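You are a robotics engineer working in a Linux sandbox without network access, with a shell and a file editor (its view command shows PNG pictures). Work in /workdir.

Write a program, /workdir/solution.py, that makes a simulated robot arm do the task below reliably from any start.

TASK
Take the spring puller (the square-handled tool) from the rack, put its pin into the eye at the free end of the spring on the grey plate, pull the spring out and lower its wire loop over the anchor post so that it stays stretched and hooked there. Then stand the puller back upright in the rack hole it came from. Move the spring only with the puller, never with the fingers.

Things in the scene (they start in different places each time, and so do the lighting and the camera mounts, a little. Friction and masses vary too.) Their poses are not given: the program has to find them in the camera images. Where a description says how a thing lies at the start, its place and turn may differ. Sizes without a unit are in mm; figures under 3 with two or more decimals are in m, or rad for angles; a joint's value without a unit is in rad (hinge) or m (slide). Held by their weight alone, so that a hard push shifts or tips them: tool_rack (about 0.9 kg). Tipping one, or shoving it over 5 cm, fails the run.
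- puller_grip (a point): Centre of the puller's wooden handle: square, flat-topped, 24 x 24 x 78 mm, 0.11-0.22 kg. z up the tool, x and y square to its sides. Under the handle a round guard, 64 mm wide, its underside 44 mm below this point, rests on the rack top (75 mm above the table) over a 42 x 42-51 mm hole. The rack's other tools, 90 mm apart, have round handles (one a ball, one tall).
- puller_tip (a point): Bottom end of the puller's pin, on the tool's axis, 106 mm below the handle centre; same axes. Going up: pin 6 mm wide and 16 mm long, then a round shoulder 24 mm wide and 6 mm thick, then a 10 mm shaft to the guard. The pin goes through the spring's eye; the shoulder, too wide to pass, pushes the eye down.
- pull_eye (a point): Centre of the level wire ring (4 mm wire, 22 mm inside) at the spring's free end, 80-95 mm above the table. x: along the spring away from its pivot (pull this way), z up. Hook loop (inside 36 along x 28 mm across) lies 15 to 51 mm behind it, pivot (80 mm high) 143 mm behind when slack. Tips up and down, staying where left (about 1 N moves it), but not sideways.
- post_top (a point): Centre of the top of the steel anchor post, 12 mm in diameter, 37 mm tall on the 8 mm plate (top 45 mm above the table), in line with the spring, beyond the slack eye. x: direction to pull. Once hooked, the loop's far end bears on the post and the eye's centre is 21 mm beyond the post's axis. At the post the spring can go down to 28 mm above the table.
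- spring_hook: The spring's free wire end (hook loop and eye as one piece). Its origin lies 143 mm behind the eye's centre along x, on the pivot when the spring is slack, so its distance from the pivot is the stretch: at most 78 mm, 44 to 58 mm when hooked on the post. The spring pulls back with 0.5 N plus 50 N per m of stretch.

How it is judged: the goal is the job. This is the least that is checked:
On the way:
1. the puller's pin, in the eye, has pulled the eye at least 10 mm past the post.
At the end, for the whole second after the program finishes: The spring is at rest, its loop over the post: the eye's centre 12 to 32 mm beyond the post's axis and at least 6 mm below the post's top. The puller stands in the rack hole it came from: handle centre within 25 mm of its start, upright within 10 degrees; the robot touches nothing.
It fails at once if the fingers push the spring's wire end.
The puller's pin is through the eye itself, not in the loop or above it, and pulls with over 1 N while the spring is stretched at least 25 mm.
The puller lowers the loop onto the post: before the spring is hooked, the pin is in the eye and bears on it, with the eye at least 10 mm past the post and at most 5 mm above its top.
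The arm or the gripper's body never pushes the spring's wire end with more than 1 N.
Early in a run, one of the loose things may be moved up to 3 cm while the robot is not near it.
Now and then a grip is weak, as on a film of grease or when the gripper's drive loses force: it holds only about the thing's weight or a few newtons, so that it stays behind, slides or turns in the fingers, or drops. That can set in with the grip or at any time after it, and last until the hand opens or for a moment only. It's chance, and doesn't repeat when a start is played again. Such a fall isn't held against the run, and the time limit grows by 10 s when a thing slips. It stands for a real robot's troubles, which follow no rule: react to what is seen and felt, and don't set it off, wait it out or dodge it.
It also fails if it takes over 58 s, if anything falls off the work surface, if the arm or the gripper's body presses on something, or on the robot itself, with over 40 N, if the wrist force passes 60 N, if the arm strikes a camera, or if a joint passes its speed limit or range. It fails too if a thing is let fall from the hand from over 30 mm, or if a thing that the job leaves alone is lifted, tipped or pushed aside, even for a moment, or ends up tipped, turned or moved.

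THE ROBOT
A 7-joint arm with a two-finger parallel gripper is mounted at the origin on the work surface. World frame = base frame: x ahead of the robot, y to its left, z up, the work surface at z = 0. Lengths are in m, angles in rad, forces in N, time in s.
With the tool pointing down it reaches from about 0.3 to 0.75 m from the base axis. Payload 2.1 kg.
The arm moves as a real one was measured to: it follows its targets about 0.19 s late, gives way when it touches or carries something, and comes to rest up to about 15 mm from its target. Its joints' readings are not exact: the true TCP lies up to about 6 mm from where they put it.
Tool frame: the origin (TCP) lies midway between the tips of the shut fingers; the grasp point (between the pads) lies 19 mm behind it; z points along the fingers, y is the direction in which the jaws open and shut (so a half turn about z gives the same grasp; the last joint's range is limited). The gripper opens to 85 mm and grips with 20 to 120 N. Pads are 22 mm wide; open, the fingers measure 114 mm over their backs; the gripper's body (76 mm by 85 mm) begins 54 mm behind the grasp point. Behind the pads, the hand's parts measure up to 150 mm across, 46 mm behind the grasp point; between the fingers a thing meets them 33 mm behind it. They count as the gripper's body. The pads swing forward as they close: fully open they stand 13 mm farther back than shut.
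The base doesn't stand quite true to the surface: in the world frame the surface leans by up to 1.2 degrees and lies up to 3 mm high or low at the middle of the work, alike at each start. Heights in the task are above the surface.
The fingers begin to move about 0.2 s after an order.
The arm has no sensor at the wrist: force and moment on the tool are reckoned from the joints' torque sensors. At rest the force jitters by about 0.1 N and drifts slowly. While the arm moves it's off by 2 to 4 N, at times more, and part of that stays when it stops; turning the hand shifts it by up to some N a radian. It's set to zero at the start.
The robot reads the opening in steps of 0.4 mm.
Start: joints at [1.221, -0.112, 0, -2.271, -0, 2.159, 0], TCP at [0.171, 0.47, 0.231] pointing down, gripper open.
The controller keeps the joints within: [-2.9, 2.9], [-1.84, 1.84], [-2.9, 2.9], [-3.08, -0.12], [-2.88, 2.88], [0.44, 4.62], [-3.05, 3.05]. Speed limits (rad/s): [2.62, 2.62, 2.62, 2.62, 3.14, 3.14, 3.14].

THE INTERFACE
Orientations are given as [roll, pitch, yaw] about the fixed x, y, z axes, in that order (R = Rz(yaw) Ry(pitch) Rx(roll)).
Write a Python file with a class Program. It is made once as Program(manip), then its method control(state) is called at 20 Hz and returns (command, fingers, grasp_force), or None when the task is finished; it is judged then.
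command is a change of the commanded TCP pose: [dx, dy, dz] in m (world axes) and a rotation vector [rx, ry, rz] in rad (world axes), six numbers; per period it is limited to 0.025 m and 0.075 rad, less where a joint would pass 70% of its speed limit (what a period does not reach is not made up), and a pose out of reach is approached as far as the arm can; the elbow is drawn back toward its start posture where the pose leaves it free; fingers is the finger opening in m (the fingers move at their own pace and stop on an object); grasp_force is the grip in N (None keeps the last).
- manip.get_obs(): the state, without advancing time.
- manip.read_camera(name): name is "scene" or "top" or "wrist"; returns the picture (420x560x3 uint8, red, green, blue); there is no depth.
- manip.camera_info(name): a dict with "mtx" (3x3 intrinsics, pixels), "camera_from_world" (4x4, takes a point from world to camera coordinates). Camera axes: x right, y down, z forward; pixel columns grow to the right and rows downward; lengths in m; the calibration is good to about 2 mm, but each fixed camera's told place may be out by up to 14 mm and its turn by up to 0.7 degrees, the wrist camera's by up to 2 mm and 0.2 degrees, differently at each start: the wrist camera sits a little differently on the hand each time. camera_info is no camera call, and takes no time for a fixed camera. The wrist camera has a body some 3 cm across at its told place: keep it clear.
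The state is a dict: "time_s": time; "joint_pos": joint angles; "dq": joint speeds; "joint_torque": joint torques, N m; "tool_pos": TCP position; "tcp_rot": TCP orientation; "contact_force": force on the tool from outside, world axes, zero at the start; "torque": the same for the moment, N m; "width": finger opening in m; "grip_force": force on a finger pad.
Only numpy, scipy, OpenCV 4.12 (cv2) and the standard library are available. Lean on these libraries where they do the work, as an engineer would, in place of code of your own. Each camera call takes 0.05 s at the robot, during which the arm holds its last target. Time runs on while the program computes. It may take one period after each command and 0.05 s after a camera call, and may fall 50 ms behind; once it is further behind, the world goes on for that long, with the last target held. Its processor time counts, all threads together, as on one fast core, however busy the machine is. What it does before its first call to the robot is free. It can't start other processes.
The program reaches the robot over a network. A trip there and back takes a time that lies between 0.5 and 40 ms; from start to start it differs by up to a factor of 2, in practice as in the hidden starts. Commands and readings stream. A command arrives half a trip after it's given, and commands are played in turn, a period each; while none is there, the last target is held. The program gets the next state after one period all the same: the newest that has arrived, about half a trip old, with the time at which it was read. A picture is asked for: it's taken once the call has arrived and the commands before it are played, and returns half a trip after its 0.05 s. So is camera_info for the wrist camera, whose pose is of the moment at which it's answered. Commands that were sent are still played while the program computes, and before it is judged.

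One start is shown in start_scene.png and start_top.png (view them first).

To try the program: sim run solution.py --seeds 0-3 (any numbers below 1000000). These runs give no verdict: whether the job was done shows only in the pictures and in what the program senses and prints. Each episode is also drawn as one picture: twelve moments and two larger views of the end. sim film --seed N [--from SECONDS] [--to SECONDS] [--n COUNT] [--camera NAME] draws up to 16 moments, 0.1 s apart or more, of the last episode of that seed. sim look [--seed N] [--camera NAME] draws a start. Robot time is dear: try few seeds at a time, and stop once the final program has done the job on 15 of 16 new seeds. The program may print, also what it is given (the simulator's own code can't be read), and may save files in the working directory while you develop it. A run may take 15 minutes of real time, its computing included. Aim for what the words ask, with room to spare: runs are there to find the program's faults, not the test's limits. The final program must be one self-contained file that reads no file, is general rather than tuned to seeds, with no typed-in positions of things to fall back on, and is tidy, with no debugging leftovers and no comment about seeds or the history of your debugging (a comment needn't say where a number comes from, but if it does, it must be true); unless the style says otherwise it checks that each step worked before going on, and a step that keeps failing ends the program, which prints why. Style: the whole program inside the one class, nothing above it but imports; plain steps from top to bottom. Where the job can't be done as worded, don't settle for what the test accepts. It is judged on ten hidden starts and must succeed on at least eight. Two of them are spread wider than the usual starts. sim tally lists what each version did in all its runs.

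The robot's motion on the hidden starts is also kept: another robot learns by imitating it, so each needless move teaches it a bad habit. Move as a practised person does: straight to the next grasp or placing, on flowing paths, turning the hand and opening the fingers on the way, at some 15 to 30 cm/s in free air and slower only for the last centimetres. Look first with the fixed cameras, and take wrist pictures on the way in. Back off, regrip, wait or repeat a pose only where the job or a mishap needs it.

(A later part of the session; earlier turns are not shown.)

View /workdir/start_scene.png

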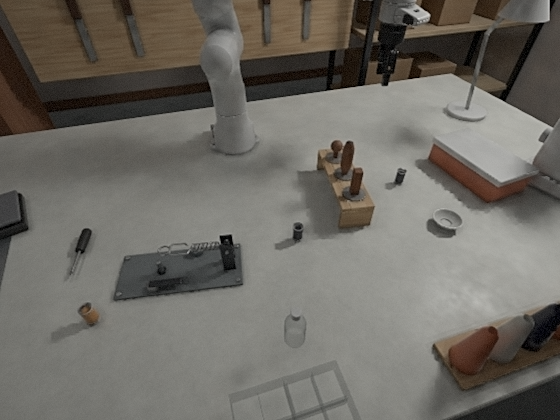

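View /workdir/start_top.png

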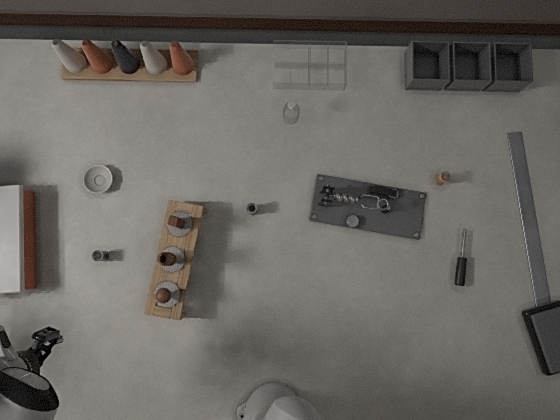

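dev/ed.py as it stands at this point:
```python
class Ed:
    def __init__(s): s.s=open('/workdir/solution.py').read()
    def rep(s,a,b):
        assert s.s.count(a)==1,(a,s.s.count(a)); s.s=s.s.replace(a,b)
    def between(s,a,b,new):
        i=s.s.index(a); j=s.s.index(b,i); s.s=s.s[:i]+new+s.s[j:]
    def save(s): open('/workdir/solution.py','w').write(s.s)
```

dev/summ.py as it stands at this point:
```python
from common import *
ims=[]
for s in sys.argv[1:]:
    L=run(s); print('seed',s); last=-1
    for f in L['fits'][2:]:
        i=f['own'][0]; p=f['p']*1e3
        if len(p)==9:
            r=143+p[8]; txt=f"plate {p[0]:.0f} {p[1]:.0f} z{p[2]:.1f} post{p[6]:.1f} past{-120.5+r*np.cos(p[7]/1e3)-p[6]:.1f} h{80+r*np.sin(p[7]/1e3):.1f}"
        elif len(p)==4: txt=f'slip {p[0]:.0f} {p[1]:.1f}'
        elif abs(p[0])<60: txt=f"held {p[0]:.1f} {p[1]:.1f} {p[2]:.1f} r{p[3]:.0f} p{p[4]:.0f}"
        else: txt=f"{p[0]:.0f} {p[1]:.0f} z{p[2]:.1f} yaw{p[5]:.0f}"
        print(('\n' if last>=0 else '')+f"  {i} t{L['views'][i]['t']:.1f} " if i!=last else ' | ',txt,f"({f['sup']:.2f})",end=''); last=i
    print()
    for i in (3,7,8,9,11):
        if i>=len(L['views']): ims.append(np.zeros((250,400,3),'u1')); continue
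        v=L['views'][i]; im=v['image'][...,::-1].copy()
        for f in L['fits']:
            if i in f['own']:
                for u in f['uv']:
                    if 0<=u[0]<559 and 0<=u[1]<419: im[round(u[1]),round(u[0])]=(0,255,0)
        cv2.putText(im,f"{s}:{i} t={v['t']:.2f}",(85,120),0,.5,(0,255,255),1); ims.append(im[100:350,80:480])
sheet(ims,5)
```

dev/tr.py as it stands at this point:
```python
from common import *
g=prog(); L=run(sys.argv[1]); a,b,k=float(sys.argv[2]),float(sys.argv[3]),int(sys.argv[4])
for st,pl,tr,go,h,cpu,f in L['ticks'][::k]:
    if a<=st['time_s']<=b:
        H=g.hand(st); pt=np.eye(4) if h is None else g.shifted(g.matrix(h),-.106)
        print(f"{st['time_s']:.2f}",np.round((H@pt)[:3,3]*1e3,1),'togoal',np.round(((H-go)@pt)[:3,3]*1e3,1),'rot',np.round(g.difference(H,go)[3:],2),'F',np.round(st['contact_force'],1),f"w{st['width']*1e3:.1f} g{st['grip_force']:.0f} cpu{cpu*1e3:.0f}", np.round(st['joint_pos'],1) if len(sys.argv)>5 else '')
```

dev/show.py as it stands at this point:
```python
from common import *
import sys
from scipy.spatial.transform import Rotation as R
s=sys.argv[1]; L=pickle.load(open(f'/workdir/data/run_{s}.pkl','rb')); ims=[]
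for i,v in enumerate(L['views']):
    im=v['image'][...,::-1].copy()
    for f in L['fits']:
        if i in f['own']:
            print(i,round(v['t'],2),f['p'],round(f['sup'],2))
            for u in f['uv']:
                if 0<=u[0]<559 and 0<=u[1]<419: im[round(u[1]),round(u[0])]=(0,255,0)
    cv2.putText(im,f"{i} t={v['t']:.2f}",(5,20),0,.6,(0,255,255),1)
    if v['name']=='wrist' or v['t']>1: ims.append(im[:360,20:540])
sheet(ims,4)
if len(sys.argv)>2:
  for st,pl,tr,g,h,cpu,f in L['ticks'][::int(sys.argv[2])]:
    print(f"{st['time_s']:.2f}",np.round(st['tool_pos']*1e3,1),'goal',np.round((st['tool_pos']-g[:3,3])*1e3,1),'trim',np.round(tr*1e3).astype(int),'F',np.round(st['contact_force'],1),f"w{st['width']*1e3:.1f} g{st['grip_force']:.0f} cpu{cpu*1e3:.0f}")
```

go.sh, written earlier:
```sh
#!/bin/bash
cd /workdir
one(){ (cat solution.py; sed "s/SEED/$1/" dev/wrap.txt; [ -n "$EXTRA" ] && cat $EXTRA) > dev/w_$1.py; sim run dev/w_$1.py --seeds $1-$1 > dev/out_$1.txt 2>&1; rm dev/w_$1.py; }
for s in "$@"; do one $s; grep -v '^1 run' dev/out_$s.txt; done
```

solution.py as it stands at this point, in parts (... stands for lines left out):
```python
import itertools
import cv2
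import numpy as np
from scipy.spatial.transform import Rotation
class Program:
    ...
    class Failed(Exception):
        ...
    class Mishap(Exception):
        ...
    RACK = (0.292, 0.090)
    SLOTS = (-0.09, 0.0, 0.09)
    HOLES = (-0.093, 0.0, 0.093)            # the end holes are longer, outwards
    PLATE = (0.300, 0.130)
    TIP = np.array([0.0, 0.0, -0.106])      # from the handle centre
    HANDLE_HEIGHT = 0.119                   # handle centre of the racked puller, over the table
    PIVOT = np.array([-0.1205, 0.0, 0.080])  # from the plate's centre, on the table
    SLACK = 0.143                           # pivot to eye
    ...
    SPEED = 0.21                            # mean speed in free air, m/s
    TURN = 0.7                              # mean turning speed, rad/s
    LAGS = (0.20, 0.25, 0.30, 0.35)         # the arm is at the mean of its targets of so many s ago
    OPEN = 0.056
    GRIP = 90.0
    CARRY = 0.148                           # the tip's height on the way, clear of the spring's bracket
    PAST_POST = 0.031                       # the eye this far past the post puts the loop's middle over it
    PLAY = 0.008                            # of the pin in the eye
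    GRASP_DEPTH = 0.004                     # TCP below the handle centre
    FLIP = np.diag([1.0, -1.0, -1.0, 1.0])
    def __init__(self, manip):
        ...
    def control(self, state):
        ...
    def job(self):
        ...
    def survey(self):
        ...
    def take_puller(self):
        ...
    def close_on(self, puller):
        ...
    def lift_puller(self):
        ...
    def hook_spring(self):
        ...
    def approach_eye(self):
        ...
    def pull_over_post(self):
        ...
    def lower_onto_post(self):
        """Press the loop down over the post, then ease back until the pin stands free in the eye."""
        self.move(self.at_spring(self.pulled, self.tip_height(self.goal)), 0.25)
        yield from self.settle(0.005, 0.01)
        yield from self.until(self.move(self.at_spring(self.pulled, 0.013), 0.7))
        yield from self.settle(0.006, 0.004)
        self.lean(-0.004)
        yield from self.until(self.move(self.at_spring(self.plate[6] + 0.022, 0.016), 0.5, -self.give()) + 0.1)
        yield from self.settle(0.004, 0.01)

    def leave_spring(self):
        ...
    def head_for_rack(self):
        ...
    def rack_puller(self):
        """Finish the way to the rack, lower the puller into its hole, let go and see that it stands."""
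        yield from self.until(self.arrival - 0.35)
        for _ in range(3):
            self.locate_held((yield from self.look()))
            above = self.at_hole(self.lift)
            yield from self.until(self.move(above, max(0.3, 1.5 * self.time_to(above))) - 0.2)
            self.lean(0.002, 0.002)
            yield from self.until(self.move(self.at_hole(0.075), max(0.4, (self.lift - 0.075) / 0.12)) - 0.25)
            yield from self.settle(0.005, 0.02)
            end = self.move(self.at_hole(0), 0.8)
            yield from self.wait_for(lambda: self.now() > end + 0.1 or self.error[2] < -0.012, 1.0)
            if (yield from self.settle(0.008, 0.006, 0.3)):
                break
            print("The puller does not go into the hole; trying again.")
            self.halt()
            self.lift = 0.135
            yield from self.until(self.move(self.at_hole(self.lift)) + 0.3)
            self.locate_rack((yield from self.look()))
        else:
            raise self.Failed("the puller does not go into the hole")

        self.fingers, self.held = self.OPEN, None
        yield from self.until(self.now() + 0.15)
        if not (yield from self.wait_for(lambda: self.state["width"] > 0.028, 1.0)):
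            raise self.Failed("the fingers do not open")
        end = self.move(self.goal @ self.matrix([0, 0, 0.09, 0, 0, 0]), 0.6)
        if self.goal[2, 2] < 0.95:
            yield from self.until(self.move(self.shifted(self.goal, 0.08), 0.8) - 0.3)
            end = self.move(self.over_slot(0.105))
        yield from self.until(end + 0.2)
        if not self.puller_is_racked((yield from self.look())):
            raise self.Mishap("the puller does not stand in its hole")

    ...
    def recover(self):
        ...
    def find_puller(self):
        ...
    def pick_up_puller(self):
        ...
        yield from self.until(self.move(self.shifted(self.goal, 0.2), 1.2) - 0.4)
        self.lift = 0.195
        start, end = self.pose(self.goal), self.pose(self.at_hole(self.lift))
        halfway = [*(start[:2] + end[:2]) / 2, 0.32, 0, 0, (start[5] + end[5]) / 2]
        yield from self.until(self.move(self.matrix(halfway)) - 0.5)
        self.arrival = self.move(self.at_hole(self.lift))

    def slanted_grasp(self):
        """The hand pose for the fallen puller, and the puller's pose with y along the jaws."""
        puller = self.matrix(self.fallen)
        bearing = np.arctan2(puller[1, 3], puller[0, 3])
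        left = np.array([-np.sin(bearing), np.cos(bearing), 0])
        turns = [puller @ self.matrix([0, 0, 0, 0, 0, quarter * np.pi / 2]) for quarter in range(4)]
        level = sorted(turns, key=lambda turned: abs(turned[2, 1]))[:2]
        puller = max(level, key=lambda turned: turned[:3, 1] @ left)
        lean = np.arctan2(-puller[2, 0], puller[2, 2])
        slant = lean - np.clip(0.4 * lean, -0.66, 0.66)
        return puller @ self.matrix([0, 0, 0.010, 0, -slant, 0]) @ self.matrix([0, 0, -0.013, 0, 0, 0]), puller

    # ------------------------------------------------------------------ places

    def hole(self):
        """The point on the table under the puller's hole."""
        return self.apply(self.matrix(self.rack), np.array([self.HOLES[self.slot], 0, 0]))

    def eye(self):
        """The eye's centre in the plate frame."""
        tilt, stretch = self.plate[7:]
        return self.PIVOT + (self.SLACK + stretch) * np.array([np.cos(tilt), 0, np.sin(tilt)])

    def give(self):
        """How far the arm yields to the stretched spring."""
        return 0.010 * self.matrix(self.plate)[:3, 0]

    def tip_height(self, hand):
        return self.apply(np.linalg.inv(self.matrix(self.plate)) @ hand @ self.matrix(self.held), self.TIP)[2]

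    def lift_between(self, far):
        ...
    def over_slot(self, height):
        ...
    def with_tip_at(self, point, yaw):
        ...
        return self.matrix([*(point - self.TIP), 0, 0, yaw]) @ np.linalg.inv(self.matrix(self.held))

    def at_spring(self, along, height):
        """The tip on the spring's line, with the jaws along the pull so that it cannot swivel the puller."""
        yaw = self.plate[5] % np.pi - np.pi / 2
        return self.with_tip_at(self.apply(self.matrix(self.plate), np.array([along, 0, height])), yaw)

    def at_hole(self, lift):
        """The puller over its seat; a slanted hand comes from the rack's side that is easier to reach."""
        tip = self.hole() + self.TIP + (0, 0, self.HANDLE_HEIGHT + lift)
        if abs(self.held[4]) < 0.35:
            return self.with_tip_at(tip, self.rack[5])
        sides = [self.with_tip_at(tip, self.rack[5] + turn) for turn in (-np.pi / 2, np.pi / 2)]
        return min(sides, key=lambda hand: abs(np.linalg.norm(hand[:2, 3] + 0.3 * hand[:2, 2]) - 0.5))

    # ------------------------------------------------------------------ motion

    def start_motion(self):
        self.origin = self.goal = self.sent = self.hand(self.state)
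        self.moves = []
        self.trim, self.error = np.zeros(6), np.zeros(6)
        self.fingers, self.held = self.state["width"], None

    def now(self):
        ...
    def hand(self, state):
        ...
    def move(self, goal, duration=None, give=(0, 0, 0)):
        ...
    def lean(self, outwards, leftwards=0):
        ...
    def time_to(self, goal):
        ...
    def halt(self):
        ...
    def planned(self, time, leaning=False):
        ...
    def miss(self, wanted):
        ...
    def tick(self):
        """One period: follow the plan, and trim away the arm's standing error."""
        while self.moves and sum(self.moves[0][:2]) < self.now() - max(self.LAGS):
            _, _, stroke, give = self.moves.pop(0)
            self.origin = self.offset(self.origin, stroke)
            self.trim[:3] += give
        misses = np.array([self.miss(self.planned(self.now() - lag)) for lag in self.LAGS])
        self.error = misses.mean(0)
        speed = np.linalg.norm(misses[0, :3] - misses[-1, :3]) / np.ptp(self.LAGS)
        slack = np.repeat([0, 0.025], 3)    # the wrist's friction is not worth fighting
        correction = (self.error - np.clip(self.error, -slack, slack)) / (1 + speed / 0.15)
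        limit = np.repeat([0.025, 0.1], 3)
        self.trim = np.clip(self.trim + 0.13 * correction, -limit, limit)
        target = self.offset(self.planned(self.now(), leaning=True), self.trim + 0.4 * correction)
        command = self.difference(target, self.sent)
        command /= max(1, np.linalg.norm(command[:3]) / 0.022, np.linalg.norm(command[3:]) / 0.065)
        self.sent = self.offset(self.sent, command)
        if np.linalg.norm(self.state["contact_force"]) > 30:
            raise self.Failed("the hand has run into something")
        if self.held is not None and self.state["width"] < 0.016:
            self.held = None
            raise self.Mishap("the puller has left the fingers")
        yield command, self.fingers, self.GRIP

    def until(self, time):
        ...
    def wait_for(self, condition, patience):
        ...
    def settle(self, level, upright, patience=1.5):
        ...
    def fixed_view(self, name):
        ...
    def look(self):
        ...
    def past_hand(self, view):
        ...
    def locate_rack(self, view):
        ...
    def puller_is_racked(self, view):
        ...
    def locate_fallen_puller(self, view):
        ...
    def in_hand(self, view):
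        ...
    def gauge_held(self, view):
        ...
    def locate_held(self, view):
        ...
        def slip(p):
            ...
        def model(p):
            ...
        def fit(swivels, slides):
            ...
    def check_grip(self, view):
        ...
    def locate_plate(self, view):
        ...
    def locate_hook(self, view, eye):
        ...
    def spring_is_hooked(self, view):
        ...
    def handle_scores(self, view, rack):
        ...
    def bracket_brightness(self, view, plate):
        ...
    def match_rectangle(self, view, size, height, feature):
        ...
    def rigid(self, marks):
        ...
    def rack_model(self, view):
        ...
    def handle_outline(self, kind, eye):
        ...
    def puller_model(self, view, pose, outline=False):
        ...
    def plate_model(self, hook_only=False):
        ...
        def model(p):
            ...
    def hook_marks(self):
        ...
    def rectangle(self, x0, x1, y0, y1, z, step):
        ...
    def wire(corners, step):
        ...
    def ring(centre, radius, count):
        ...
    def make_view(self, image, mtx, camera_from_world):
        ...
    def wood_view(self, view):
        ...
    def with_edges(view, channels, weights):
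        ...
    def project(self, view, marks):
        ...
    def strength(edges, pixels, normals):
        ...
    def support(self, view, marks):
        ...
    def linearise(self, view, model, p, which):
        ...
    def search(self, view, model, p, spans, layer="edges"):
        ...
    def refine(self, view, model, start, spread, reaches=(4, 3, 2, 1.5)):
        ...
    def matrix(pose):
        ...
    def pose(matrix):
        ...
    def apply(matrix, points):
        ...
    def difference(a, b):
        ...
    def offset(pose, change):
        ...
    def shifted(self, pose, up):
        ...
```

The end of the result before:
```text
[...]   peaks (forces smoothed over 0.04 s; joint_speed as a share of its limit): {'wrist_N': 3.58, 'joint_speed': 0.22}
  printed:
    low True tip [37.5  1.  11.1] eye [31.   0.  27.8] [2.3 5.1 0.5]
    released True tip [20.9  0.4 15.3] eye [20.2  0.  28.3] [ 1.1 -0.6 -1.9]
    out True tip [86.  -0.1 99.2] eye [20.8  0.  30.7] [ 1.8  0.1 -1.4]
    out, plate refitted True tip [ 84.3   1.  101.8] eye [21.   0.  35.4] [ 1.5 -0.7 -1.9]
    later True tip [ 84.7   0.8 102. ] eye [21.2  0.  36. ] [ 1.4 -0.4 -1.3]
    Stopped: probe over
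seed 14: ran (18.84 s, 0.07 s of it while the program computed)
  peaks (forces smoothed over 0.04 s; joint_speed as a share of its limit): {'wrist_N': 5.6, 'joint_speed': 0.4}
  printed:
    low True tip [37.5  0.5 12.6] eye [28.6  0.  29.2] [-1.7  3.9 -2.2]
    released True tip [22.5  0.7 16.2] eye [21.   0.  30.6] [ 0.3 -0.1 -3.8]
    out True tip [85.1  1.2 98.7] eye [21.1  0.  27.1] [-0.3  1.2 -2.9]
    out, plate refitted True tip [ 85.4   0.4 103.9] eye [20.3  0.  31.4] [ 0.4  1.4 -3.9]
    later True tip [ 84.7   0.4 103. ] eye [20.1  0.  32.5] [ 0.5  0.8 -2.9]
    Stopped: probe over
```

```bash
cd /workdir/dev; python3 - <<'E'
from ed import Ed
e=Ed()
e.rep("self.at_spring(self.pulled, 0.013)","self.at_spring(self.pulled, 0.0115)")
e.rep("0.022, 0.016)","0.022, 0.014)")
e.save()
E
cat > inj.sh <<'E'
#!/bin/bash
# inj.sh seed seconds_after_grip ticks width
cat > /workdir/dev/inj.txt <<X
    t_grip=None; left=$3
    def tick(s):
        if s.held is not None and s.t_grip is None: s.t_grip=s.now()
        for c in super().tick():
            if s.t_grip and s.now()>s.t_grip+$2 and s.left>0:
                s.left-=1; c=(c[0],$4,c[2])
            yield c
X
EXTRA=dev/inj.txt /workdir/dev/go.sh $1
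E
chmod +x inj.sh; ./inj.sh 16 0.1 12 0.03; ./inj.sh 18 1.9 6 0.034; ./inj.sh 20 1.2 1 0.0245
```

```text
seed 16: ran (21.61 s, 0.12 s of it while the program computed)
  peaks (forces smoothed over 0.04 s; joint_speed as a share of its limit): {'wrist_N': 10.7, 'joint_speed': 0.2}
  printed:
    Mishap at 4.8 s: the puller has slipped in the fingers
    Mishap at 5.2 s: the puller has left the fingers
seed 16 drawn, picture: /workdir/pics/film_49_16.png
seed 18: stopped at 12.86 s: the arm or the gripper's body pressed on something with over 40 N (gripper body on lifter_plate_c1) (12.86 s, 0.35 s of it while the program computed)
  peaks (forces smoothed over 0.04 s; joint_speed as a share of its limit): {'wrist_N': 38.24, 'joint_speed': 0.47}
  printed:
    Mishap at 6.7 s: the puller has left the fingers
    Stopped: the hand has run into something
seed 18 drawn, picture: /workdir/pics/film_50_18.png
seed 20: ran (17.37 s, 0.1 s of it while the program computed)
  peaks (forces smoothed over 0.04 s; joint_speed as a share of its limit): {'wrist_N': 13.39, 'joint_speed': 0.31}
  printed:
    Stopped: the hand has run into something
seed 20 drawn, picture: /workdir/pics/film_51_20.png
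```

```bash
cd /workdir/dev; python3 summ.py 20; python3 tr.py 20 4.5 6 2;python3 tr.py 20 14 17 1; python3 show.py 18 | tail -22; python3 tr.py 18 10 13 3 q
```

View /tmp/z.png

View /workdir/pics/film_50_18.png

```text
seed 20
  2 t2.2  428 233 z5.6 yaw-303 (0.52)
  3 t2.6  428 232 z4.7 yaw-305 (0.57) |  425 233 z123.6 yaw-540 (0.45)
  4 t4.0  held -0.1 0.7 2.6 r0 p6 (0.46)
  5 t4.7  slip 66 8.7 (0.46)
  6 t6.8  slip -12 -2.1 (0.37) |  plate 514 -270 z4.3 post45.1 past-22.8 h88.0 (0.57)
  7 t7.5  slip 8 -1.9 (0.36) |  plate 513 -272 z3.1 post46.2 past-24.0 h88.6 (0.61)
  8 t9.6  slip 6 -1.8 (0.41) |  plate 513 -272 z3.1 post46.2 past20.3 h70.9 (0.70)
  9 t12.5  slip 12 -2.1 (0.39) |  plate 514 -276 z3.1 post45.1 past20.4 h58.1 (0.50) |  plate 514 -276 z3.1 post45.1 past21.3 h26.9 (0.57)
  10 t14.3  slip 12 -1.8 (0.34)
4.53 [430.7 230.4 27.8] togoal [0.9 -1.1 -123.1] rot [-0.01 0.01 0.01] F [3.1 -2.2 -3] w23.1 g87 cpu4 
4.63 [431.4 231.4 43.3] togoal [1.6 -0.1 -107.6] rot [-0.01 0.01 0.01] F [3.8 -3.7 -3.7] w23.1 g87 cpu0 
4.73 [431.8 233.1 64.6] togoal [2 1.6 -86.3] rot [-0.01 0.01 0.01] F [3.3 -1.4 -2.6] w23.1 g87 cpu19 
4.90 [432.2 235.5 103] togoal [-82.9 537.8 -45] rot [-0 0 -0.55] F [4.2 -1.6 -0.8] w23.1 g87 cpu2 
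5.00 [431 235.2 121.1] togoal [-84.1 537.6 -26.9] rot [0 0 -0.55] F [2.9 -2.6 -1.7] w23.1 g87 cpu0 
5.10 [430.3 234.5 136.8] togoal [-84.8 536.9 -11.2] rot [0 0 -0.55] F [3.3 -1.6 0.1] w23.1 g87 cpu0 
5.20 [430.6 232.5 147.2] togoal [-84.5 534.9 -0.8] rot [0.01 0 -0.56] F [3.1 -2.3 0.1] w23.1 g87 cpu3 
5.30 [431.6 227.2 151.1] togoal [-83.5 529.6 3.1] rot [0.01 0 -0.56] F [2.3 -1 -0.3] w23.1 g87 cpu2 
5.40 [434.5 217.8 151.5] togoal [-80.6 520.1 3.5] rot [0 0 -0.55] F [2 -0.3 0.3] w23.1 g87 cpu1 
5.50 [438.2 203.4 149.9] togoal [-76.9 505.7 1.9] rot [0 0 -0.54] F [3.1 -0.1 0.3] w24.5 g1 cpu0 
5.60 [441.9 183.9 148.2] togoal [-73.2 486.3 0.2] rot [-0 0.01 -0.52] F [3.5 0.6 -2] w23.1 g88 cpu2 
5.70 [445.8 161.3 147.6] togoal [-69.3 463.7 -0.4] rot [-0.01 0.01 -0.5] F [4 0 -1.4] w23.1 g88 cpu3 
5.80 [449.8 136.6 148] togoal [-65.3 438.9 0] rot [-0.01 0.01 -0.48] F [2.4 -0.6 -2.3] w23.1 g88 cpu2 
5.90 [453.8 110.4 149] togoal [-61.3 412.7 1] rot [-0 0.01 -0.45] F [3.1 -1 -1] w23.1 g88 cpu3 
6.00 [457.5 82.8 149.8] togoal [-57.6 385.2 1.8] rot [-0 0 -0.42] F [3.8 -0.3 -1.4] w23.1 g88 cpu3 
14.01 [442.5 94.5 152] togoal [13.9 -137 1] rot [-0.01 0.02 0.09] F [2.7 -2.2 -1.5] w23.1 g88 cpu0 
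14.06 [440.2 106.8 151.6] togoal [11.6 -124.8 0.7] rot [-0.02 0.02 0.08] F [3.7 -1.4 -2.6] w23.1 g88 cpu0 
14.11 [437.8 118.4 151.3] togoal [9.1 -113.1 0.3] rot [-0.02 0.02 0.08] F [4.3 -0.3 -2.5] w23.1 g88 cpu0 
14.16 [435.3 129.4 151] togoal [6.7 -102.2 0.1] rot [-0.02 0.02 0.07] F [4.7 -1.5 -2.5] w23.1 g88 cpu0 
14.21 [432.8 139.7 150.9] togoal [4.2 -91.8 -0.1] rot [-0.02 0.02 0.06] F [4.9 -1.7 -1.8] w23.1 g88 cpu0 
14.26 [430.5 149.5 151.1] togoal [1.9 -82 0.1] rot [-0.02 0.01 0.06] F [3.1 -0.9 -0.9] w23.1 g88 cpu26 
14.38 [426.4 171.3 152.1] togoal [-2.3 -60.3 1.2] rot [-0.03 0.01 0.04] F [2.7 0.4 -0] w23.1 g88 cpu5 
14.43 [425.2 179.2 152.6] togoal [-3.4 -52.4 1.6] rot [-0.02 0.01 0.04] F [3.3 -0.2 -1] w23.1 g88 cpu0 
14.47 [424.5 185.9 152.9] togoal [-4.2 -45.6 61.9] rot [-0.02 0.01 0.03] F [4.2 -2.2 -0.4] w23.1 g88 cpu0 
14.53 [423.9 192.9 153.1] togoal [-4.7 -38.6 62.1] rot [-0.02 0.01 0.03] F [3.2 -1.7 -1.7] w23.1 g88 cpu0 
14.57 [423.5 200.2 153.1] togoal [-5.2 -31.4 62.2] rot [-0.02 0.01 0.02] F [3.6 -2.7 -1.3] w23.1 g88 cpu0 
14.62 [423 207.2 153.1] togoal [-5.6 -24.4 62.1] rot [-0.02 0.01 0.02] F [3.1 -1.9 -0.7] w23.1 g88 cpu0 
14.68 [422.7 213.7 152.7] togoal [-5.9 -17.8 61.7] rot [-0.01 0.01 0.02] F [2.4 -1.6 -0.4] w23.1 g88 cpu0 
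14.72 [422.7 219.6 151.8] togoal [-5.9 -12 60.8] rot [-0.01 0.01 0.01] F [3.5 -1.2 -0.2] w23.1 g88 cpu0 
14.78 [423.1 224.6 149.8] togoal [-5.6 -7 58.8] rot [-0.01 0.01 0.01] F [3.3 -0.9 1.1] w23.1 g88 cpu0 
14.82 [423.9 228.4 146.4] togoal [-4.8 -3.2 55.4] rot [-0.01 0.01 0.01] F [1.5 -0.4 0.3] w23.1 g88 cpu1 
14.88 [425.2 231.3 141.7] togoal [-3.5 -0.3 50.7] rot [-0 0.01 0.01] F [1.3 -0.6 0.6] w23.1 g88 cpu0 
14.93 [426.8 233.4 135.6] togoal [-1.8 1.9 119.6] rot [-0 0.01 0.01] F [2.7 -0.8 1] w23.1 g88 cpu2 
14.97 [428.2 234.8 128.1] togoal [-0.4 3.3 112.1] rot [-0 0.01 0.01] F [3.6 -0.7 1.1] w23.1 g88 cpu3 
15.03 [429.1 235.4 119.6] togoal [0.5 3.8 103.6] rot [-0 0.01 0.01] F [4.4 -1.3 -0.1] w23.1 g88 cpu0 
15.07 [429.4 235.3 110.8] togoal [0.7 3.7 94.8] rot [-0 0.01 0.01] F [4.9 -1.6 -0.2] w23.1 g88 cpu2 
15.12 [429.1 234.7 102.5] togoal [0.4 3.2 86.6] rot [-0 0.02 0.01] F [3.5 -1.3 -0.4] w23.1 g88 cpu2 
15.18 [428.5 234 95.5] togoal [-0.1 2.5 79.5] rot [-0 0.02 0.01] F [3.9 -2 -0.1] w23.1 g88 cpu0 
15.22 [428.1 233.3 89.9] togoal [-0.6 1.8 73.9] rot [-0 0.02 0.01] F [3.6 -1.7 -0.5] w23.1 g88 cpu0 
15.28 [428 232.9 85.5] togoal [-0.6 1.3 69.5] rot [-0 0.02 0] F [3.6 -1.7 0.1] w23.1 g88 cpu0 
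15.32 [428.2 232.6 81.7] togoal [-0.4 1 65.7] rot [-0 0.02 0] F [3.2 -1.5 -0.3] w23.1 g88 cpu0 
15.38 [428.6 232.4 78.2] togoal [-0 0.8 62.2] rot [-0 0.02 0] F [3.4 -1.7 0.5] w23.1 g88 cpu2 
15.43 [429 232.3 74.4] togoal [0.4 0.8 58.4] rot [-0 0.02 0] F [2.7 -1.1 0.1] w23.1 g88 cpu1 
15.47 [429.3 232.3 70.1] togoal [0.7 0.7 54.1] rot [-0 0.02 0] F [2.5 -1.2 0.7] w23.1 g88 cpu2 
15.53 [429.5 232.3 65.2] togoal [0.8 0.7 49.2] rot [-0 0.02 0] F [2.5 -1.2 0.9] w23.1 g88 cpu2 
15.57 [429.5 232.2 59.5] togoal [0.8 0.7 43.5] rot [-0 0.01 0] F [2.9 -0.9 0.7] w23.1 g88 cpu0 
15.62 [429.3 232.2 53.1] togoal [0.7 0.6 37.2] rot [-0 0.01 0] F [1.4 -1.1 0.3] w23.1 g88 cpu0 
15.68 [429 232.1 46.4] togoal [0.3 0.5 30.4] rot [-0 0.01 0] F [3.8 -0.8 -0.1] w23.1 g88 cpu2 
15.72 [428.5 231.9 39.6] togoal [-0.1 0.3 23.6] rot [-0 0.01 0] F [3.4 -0.1 0.5] w23.1 g88 cpu0 
15.78 [428 231.7 33] togoal [-0.6 0.2 17.1] rot [-0 0.02 0] F [4.7 -1.1 0.9] w23.1 g88 cpu0 
15.82 [427.5 231.6 27.1] togoal [-1.2 0 11.1] rot [-0 0.02 0] F [4.4 -0.6 0.2] w23.1 g88 cpu0 
15.88 [428.3 231.4 125.6] togoal [0.4 0.3 6.1] rot [-0 0.02 0] F [3.4 -1.2 0.1] w23.1 g88 cpu2 
15.93 [428.3 231.4 122.1] togoal [0.4 0.3 2.7] rot [-0 0.02 0] F [-8 -6.3 42.3] w23.1 g95 cpu0 
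0 0.0 [0.5821 0.3121 0 0 0 0.3368] 0.57
1 0.0 [0.5853 0.3132 0 0 0 0.3148] 0.39
2 2.09 [0.5818 0.3067 0.007039 -2.638e-05 -1.746e-05 0.3388] 0.54
3 2.57 [0.5824 0.3063 0.007158 8.352e-05 -0.0001076 0.338] 0.46
3 2.57 [0.5841 0.3049 0.1263 -0.0001644 0.001605 0.461] 0.5
4 3.99 [0.000885 0.0009771 0.003267 0.001618 -0.01417 1.671e-05] 0.44
5 4.78 [0.002059 -0.000534 -8.035e-05 -0.008291] 0.43
6 6.75 [0.0009099 0.001031 -0.0007711 -0.002955] 0.39
6 6.75 [0.4764 -0.1851 0.006871 -0.003067 -0.000221 4.414 0.04995 0.05439 0] 0.42
7 7.43 [-0.02055 0.001331 -0.0003632 -0.004395] 0.35
7 7.43 [0.4763 -0.1844 0.004789 -0.00461 0.0002058 4.417 0.05133 -0.005188 0] 0.55
8 9.36 [0.05595 0.008157 0.0004779 -0.008786] 0.38
8 9.36 [0.4763 -0.1844 0.004789 -0.00461 0.0002058 4.417 0.05133 -0.02563 0.04722] 0.53
9 10.68 [0.4763 -0.1844 0.004789 -0.00461 0.0002058 4.417 0.05133 -0.2519 0.06649] 0.56
10 11.92 [0.4763 -0.1844 0.004789 -0.00461 0.0002058 4.417 0.05133 -0.2629 0.05587] 0.53
11 14.14 [0.4763 -0.1844 0.004789 -0.00461 0.0002058 4.417 0.05133 -0.2507 0.0558] 0.58
12 14.78 [0.4757 -0.184 0.002506 -0.004161 -0.0005685 4.418 0.05176 -0.2293 0.0558] 0.56
12 14.78 [0.4757 -0.184 0.002506 -0.004161 -0.0005685 4.418 0.05176 -0.2268 0.05531] 0.57
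13 17.4 [0.4755 -0.1843 0.002588 -0.00394 -0.0008101 4.418 0.05155 -0.2232 0.05531] 0.57
13 17.4 [0.4755 -0.1843 0.002588 -0.00394 -0.0008101 4.418 0.05155 -0.2238 0.05519] 0.6
10.08 [450 -269.2 40.6] togoal [1.1 0.4 22.8] rot [0 0.02 -0.01] F [1.9 3.1 2.2] w23.1 g88 cpu3 [-0.3 0.1 -0.2 -2.2 0 2.3 -0.2]
10.23 [449.8 -270.2 28.3] togoal [0.9 -0.6 10.6] rot [0.01 0.02 -0.01] F [2.6 3.5 1.7] w23.1 g88 cpu3 [-0.3 0.1 -0.2 -2.2 0 2.3 -0.3]
10.38 [449.6 -270.2 18.6] togoal [0.7 -0.5 0.8] rot [0.01 0.02 -0.01] F [2.4 3.9 1] w23.1 g88 cpu0 [-0.4 0.2 -0.2 -2.2 0 2.4 -0.3]
10.53 [449.8 -269.6 16] togoal [0.9 0 -1.7] rot [0.01 0.02 -0] F [2.1 4.8 0.7] w23.1 g88 cpu0 [-0.4 0.2 -0.2 -2.2 0 2.4 -0.3]
10.68 [450 -269.4 16] togoal [1.1 0.2 -1.8] rot [0.01 0.02 -0] F [2.3 4.8 0.7] w23.1 g88 cpu22 [-0.4 0.2 -0.2 -2.2 0 2.4 -0.3]
10.92 [449.8 -269.6 15.8] togoal [-3.8 -15.3 -5] rot [0.01 0.02 -0.01] F [2.4 5.3 0.9] w23.1 g88 cpu3 [-0.4 0.2 -0.2 -2.2 0 2.4 -0.3]
11.07 [449.9 -269.2 15.7] togoal [-3.6 -14.9 -5.1] rot [0.01 0.02 -0.01] F [2.6 4.7 0.8] w23.1 g88 cpu0 [-0.4 0.2 -0.1 -2.2 0 2.4 -0.3]
11.22 [451.7 -265.7 15.9] togoal [-1.9 -11.4 -4.9] rot [0.01 0.02 0] F [1.8 2.9 0.2] w23.1 g88 cpu2 [-0.4 0.2 -0.1 -2.3 0 2.4 -0.3]
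11.37 [454 -257.4 16.9] togoal [0.4 -3.1 -3.9] rot [0.01 0.02 0.01] F [1.3 -0.3 -1.6] w23.1 g88 cpu0 [-0.4 0.2 -0.1 -2.3 0 2.4 -0.2]
11.52 [455 -253.9 18.7] togoal [1.4 0.4 -2] rot [0.01 0.02 0.01] F [0.8 -1.1 -2.1] w23.1 g88 cpu0 [-0.4 0.1 -0.1 -2.3 0 2.4 -0.2]
11.67 [454.6 -254 19.8] togoal [1.1 0.3 -1] rot [0.01 0.01 0.01] F [1.1 -0.2 -1.5] w23.1 g88 cpu2 [-0.4 0.1 -0.1 -2.3 0 2.4 -0.2]
11.82 [454.3 -253.5 20] togoal [0.7 0.8 -0.8] rot [0.01 0.01 0.01] F [1.2 -0.6 -1.7] w23.1 g88 cpu2 [-0.4 0.1 -0.1 -2.3 0 2.4 -0.2]
12.04 [454.2 -253.4 20.2] togoal [0.3 1 -84.5] rot [0.02 0.01 0.01] F [1.1 -0.6 -1.9] w23.1 g88 cpu14 [-0.4 0.1 -0.1 -2.3 0 2.4 -0.2]
12.19 [454.1 -253.5 20.3] togoal [0.2 0.9 -84.5] rot [0.02 0.01 0.01] F [1.4 -0.5 -1.8] w23.1 g88 cpu2 [-0.4 0.1 -0.1 -2.3 0 2.4 -0.2]
12.34 [454.6 -253.8 21.2] togoal [0.7 0.6 -83.6] rot [0.02 0.01 0.01] F [1 -0.2 -2.2] w23.1 g88 cpu2 [-0.4 0.1 -0.1 -2.3 0 2.4 -0.2]
12.49 [457.7 -255.2 28.8] togoal [3.7 -0.8 -76] rot [0.01 -0 0.01] F [0.8 0.7 -2] w23.1 g88 cpu0 [-0.4 0.1 -0.1 -2.3 0 2.4 -0.2]
12.64 [456.4 -254 46.3] togoal [2.4 0.4 -58.4] rot [0.01 -0 0.01] F [1 1 -4.6] w23.1 g88 cpu1 [-0.4 0.1 -0.1 -2.3 0 2.3 -0.2]
12.79 [454.8 -252.6 72.1] togoal [0.9 1.8 -32.7] rot [0.01 -0.01 0.01] F [1.8 -1.6 -2.6] w23.1 g88 cpu2 [-0.4 0 -0.1 -2.3 0 2.3 -0.2]
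12.94 [454.9 -252.6 96.3] togoal [19.3 62.1 -8.5] rot [0.01 -0.01 0.01] F [3.2 -0.3 -0.4] w23.1 g88 cpu3 [-0.4 -0 -0.1 -2.2 0 2.2 -0.2]
```

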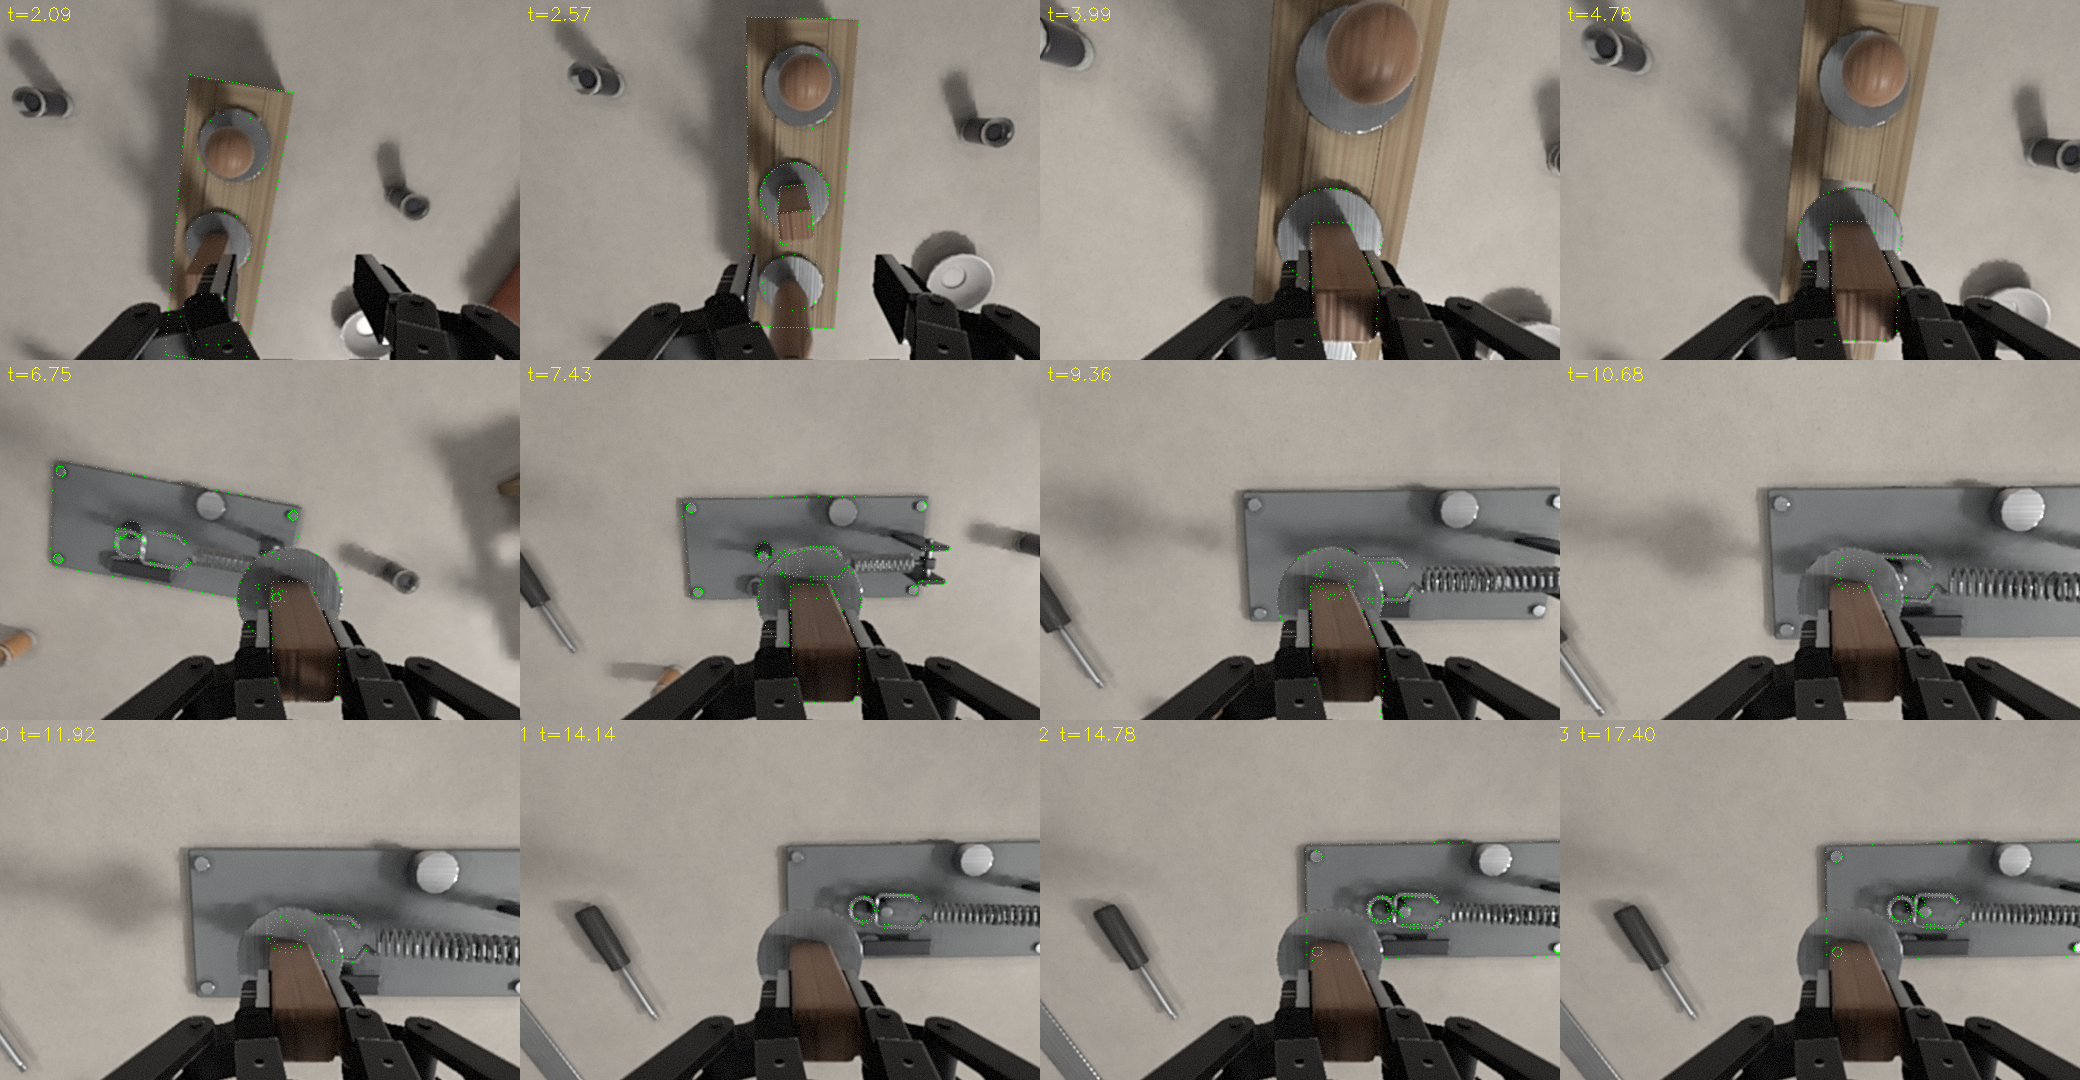

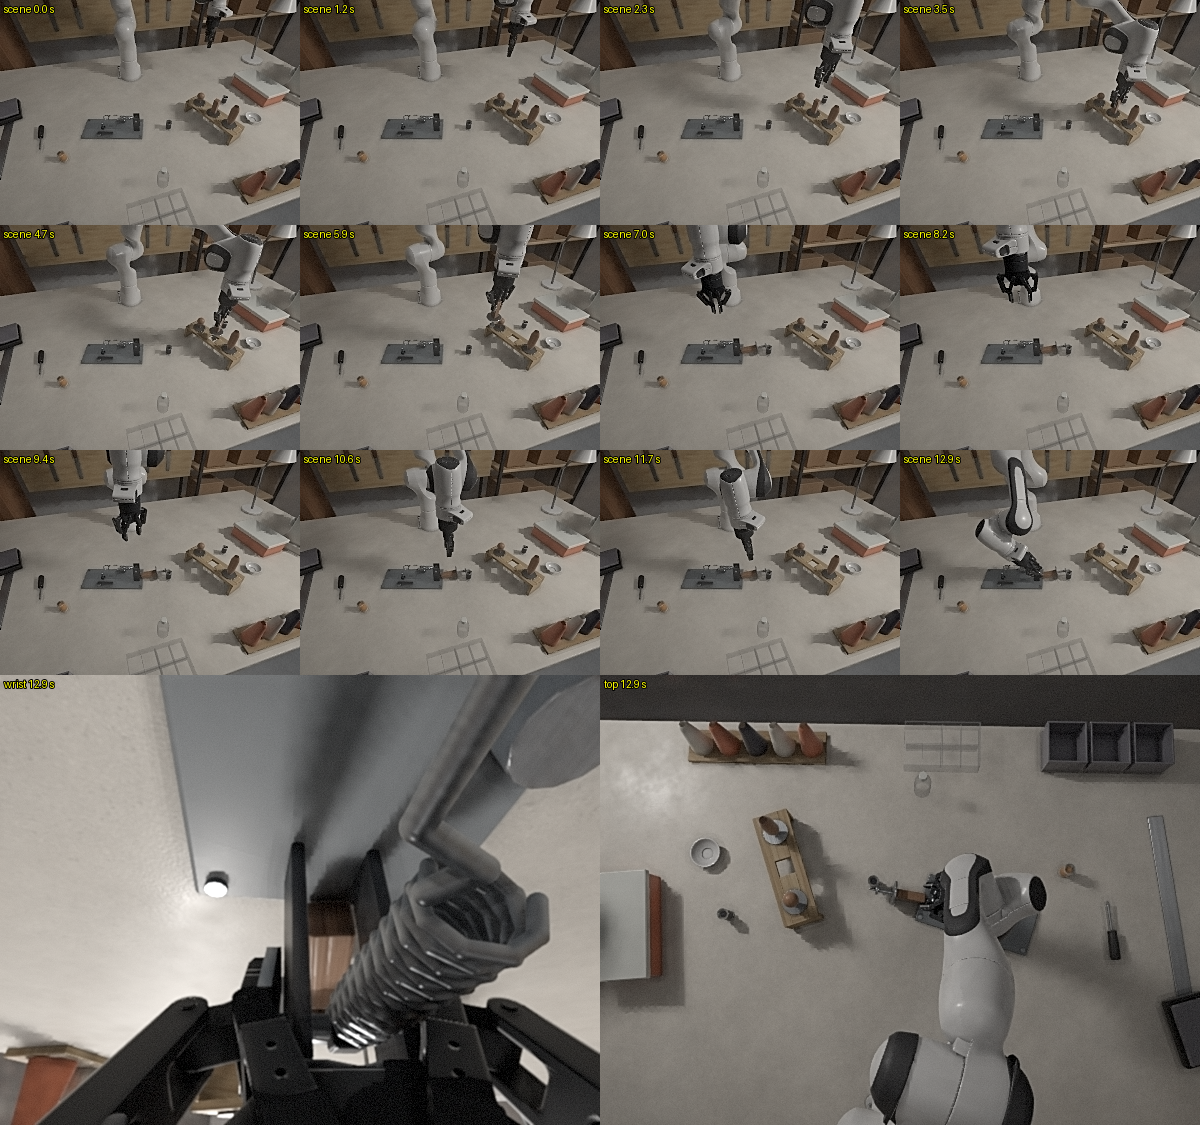

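```bash
cd /workdir/dev; python3 - <<'E'
from ed import Ed
e=Ed()
e.between("    def slanted_grasp","    # ------------------------------------------------------------------ places",'''    def slanted_grasp(self):
        """The most slanted hand pose on the fallen puller that has room, and the puller's pose with y along the jaws."""
        puller = self.matrix(self.fallen)
        left = np.cross((0, 0, 1), puller[:3, 3])
        turns = [puller @ self.matrix([0, 0, 0, 0, 0, quarter * np.pi / 2]) for quarter in range(4)]
        level = sorted(turns, key=lambda turned: abs(turned[2, 1]))[:2]
        puller = max(level, key=lambda turned: turned[:3, 1] @ left)
        lean = np.arctan2(-puller[2, 0], puller[2, 2])
        for share in (0.37, 0.28, 0.18):
            grasp = puller @ self.matrix([0, 0, 0.006, 0, (share - 1) * lean, 0]) @ self.matrix([0, 0, -0.013, 0, 0, 0])
            wrist = grasp[:2, 3] + 0.3 * grasp[:2, 2]
            if self.has_room(grasp) and self.has_room(grasp, rack=True) and 0.22 < np.linalg.norm(wrist) < 0.76:
                return grasp, puller
        raise self.Failed("the puller has fallen where the hand has no room to pick it up")

    def has_room(self, hand, rack=False):
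        """Whether the hand, taken as balls, is clear of the spring (or of the rack and its tools), taken as boxes."""
        balls = np.array([(0, 0.03, 0.01, 0.012), (0, -0.03, 0.01, 0.012), (0, 0.045, 0.06, 0.025), (0, -0.045, 0.06, 0.025),
                          (0, 0, 0.11, 0.048), (0, 0, 0.18, 0.05), (-0.07, -0.015, 0.14, 0.03), (0, 0, 0.3, 0.08)])
        frame, boxes = self.plate, [((-0.135, -0.02, 0), (0.09, 0.02, 0.097))]
        if rack:
            frame, boxes = self.rack, [((-0.146, -0.045, 0), (0.146, 0.045, 0.08)), ((-0.11, -0.02, 0), (0.11, 0.02, 0.19))]
        centres = self.apply(np.linalg.inv(self.matrix(frame)) @ hand, balls[:, :3])
        return all((np.linalg.norm(centres - np.clip(centres, *box), axis=1) > balls[:, 3]).all() for box in boxes)

''')
e.between("    def at_hole","    # ------------------------------------------------------------------ motion",'''    def at_hole(self, lift):
        """The puller over its seat; a slanted hand comes from the side of the rack that has room and is in reach."""
        seat = self.hole() + self.TIP + (0, 0, self.HANDLE_HEIGHT)
        hand = self.with_tip_at(seat, self.rack[5])
        if abs(self.held[4]) > 0.35:
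            sides = [self.with_tip_at(seat, self.rack[5] + turn) for turn in (-np.pi / 2, np.pi / 2)]
            hand = min(sides, key=lambda side: abs(np.linalg.norm(side[:2, 3] + 0.3 * side[:2, 2]) - 0.5) - self.has_room(side))
        return self.shifted(hand, lift)

''')
e.rep('''end = self.move(self.at_hole(0), 0.8)''','''end = self.move(self.at_hole(0.002), 0.9)''')
e.rep('''        if np.linalg.norm(self.state["contact_force"]) > 30:
''','''        self.load += 0.3 * (np.linalg.norm(self.state["contact_force"]) - self.load)
        if self.load > 22:
''')
e.rep("self.trim, self.error = np.zeros(6), np.zeros(6)","self.trim, self.error, self.load = np.zeros(6), np.zeros(6), 0.0")
e.save()
E
cat >> inj.sh <<'E'
E
python3 - <<'E'
s=open('inj.sh').read()
s=s.replace("            yield c\n","            yield c\n    def close_on(s,p):\n        if s.t_grip: s.L['mount']=s.mount; _pk.dump(s.L, open('data/run_$1.pkl', 'wb'))\n        yield from super().close_on(p)\n")
open('inj.sh','w').write(s)
E
./inj.sh 18 1.9 6 0.034; ./inj.sh 21 2.2 6 0.034; ./inj.sh 20 10.3 6 0.034
```

```text
seed 18: ran (9.87 s, 0.37 s of it while the program computed)
  peaks (forces smoothed over 0.04 s; joint_speed as a share of its limit): {'wrist_N': 3.84, 'joint_speed': 0.22}
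  printed:
    Mishap at 6.8 s: the puller has left the fingers
    Stopped: the puller has fallen where the hand has no room to pick it up
seed 18 drawn, picture: /workdir/pics/film_52_18.png
seed 21: ran (19.26 s, 0.81 s of it while the program computed)
  peaks (forces smoothed over 0.04 s; joint_speed as a share of its limit): {'wrist_N': 5.97, 'joint_speed': 0.45}
  printed:
    Mishap at 6.7 s: the puller has left the fingers
    Mishap at 12.5 s: the fallen puller is no longer seen
    Stopped: the puller is lost
seed 21 drawn, picture: /workdir/pics/film_53_21.png
seed 20: ran (35.03 s, 0.51 s of it while the program computed)
  peaks (forces smoothed over 0.04 s; joint_speed as a share of its limit): {'wrist_N': 8.36, 'joint_speed': 0.4}
  printed:
    Mishap at 15.1 s: the puller has left the fingers
seed 20 drawn, picture: /workdir/pics/film_54_20.png
```

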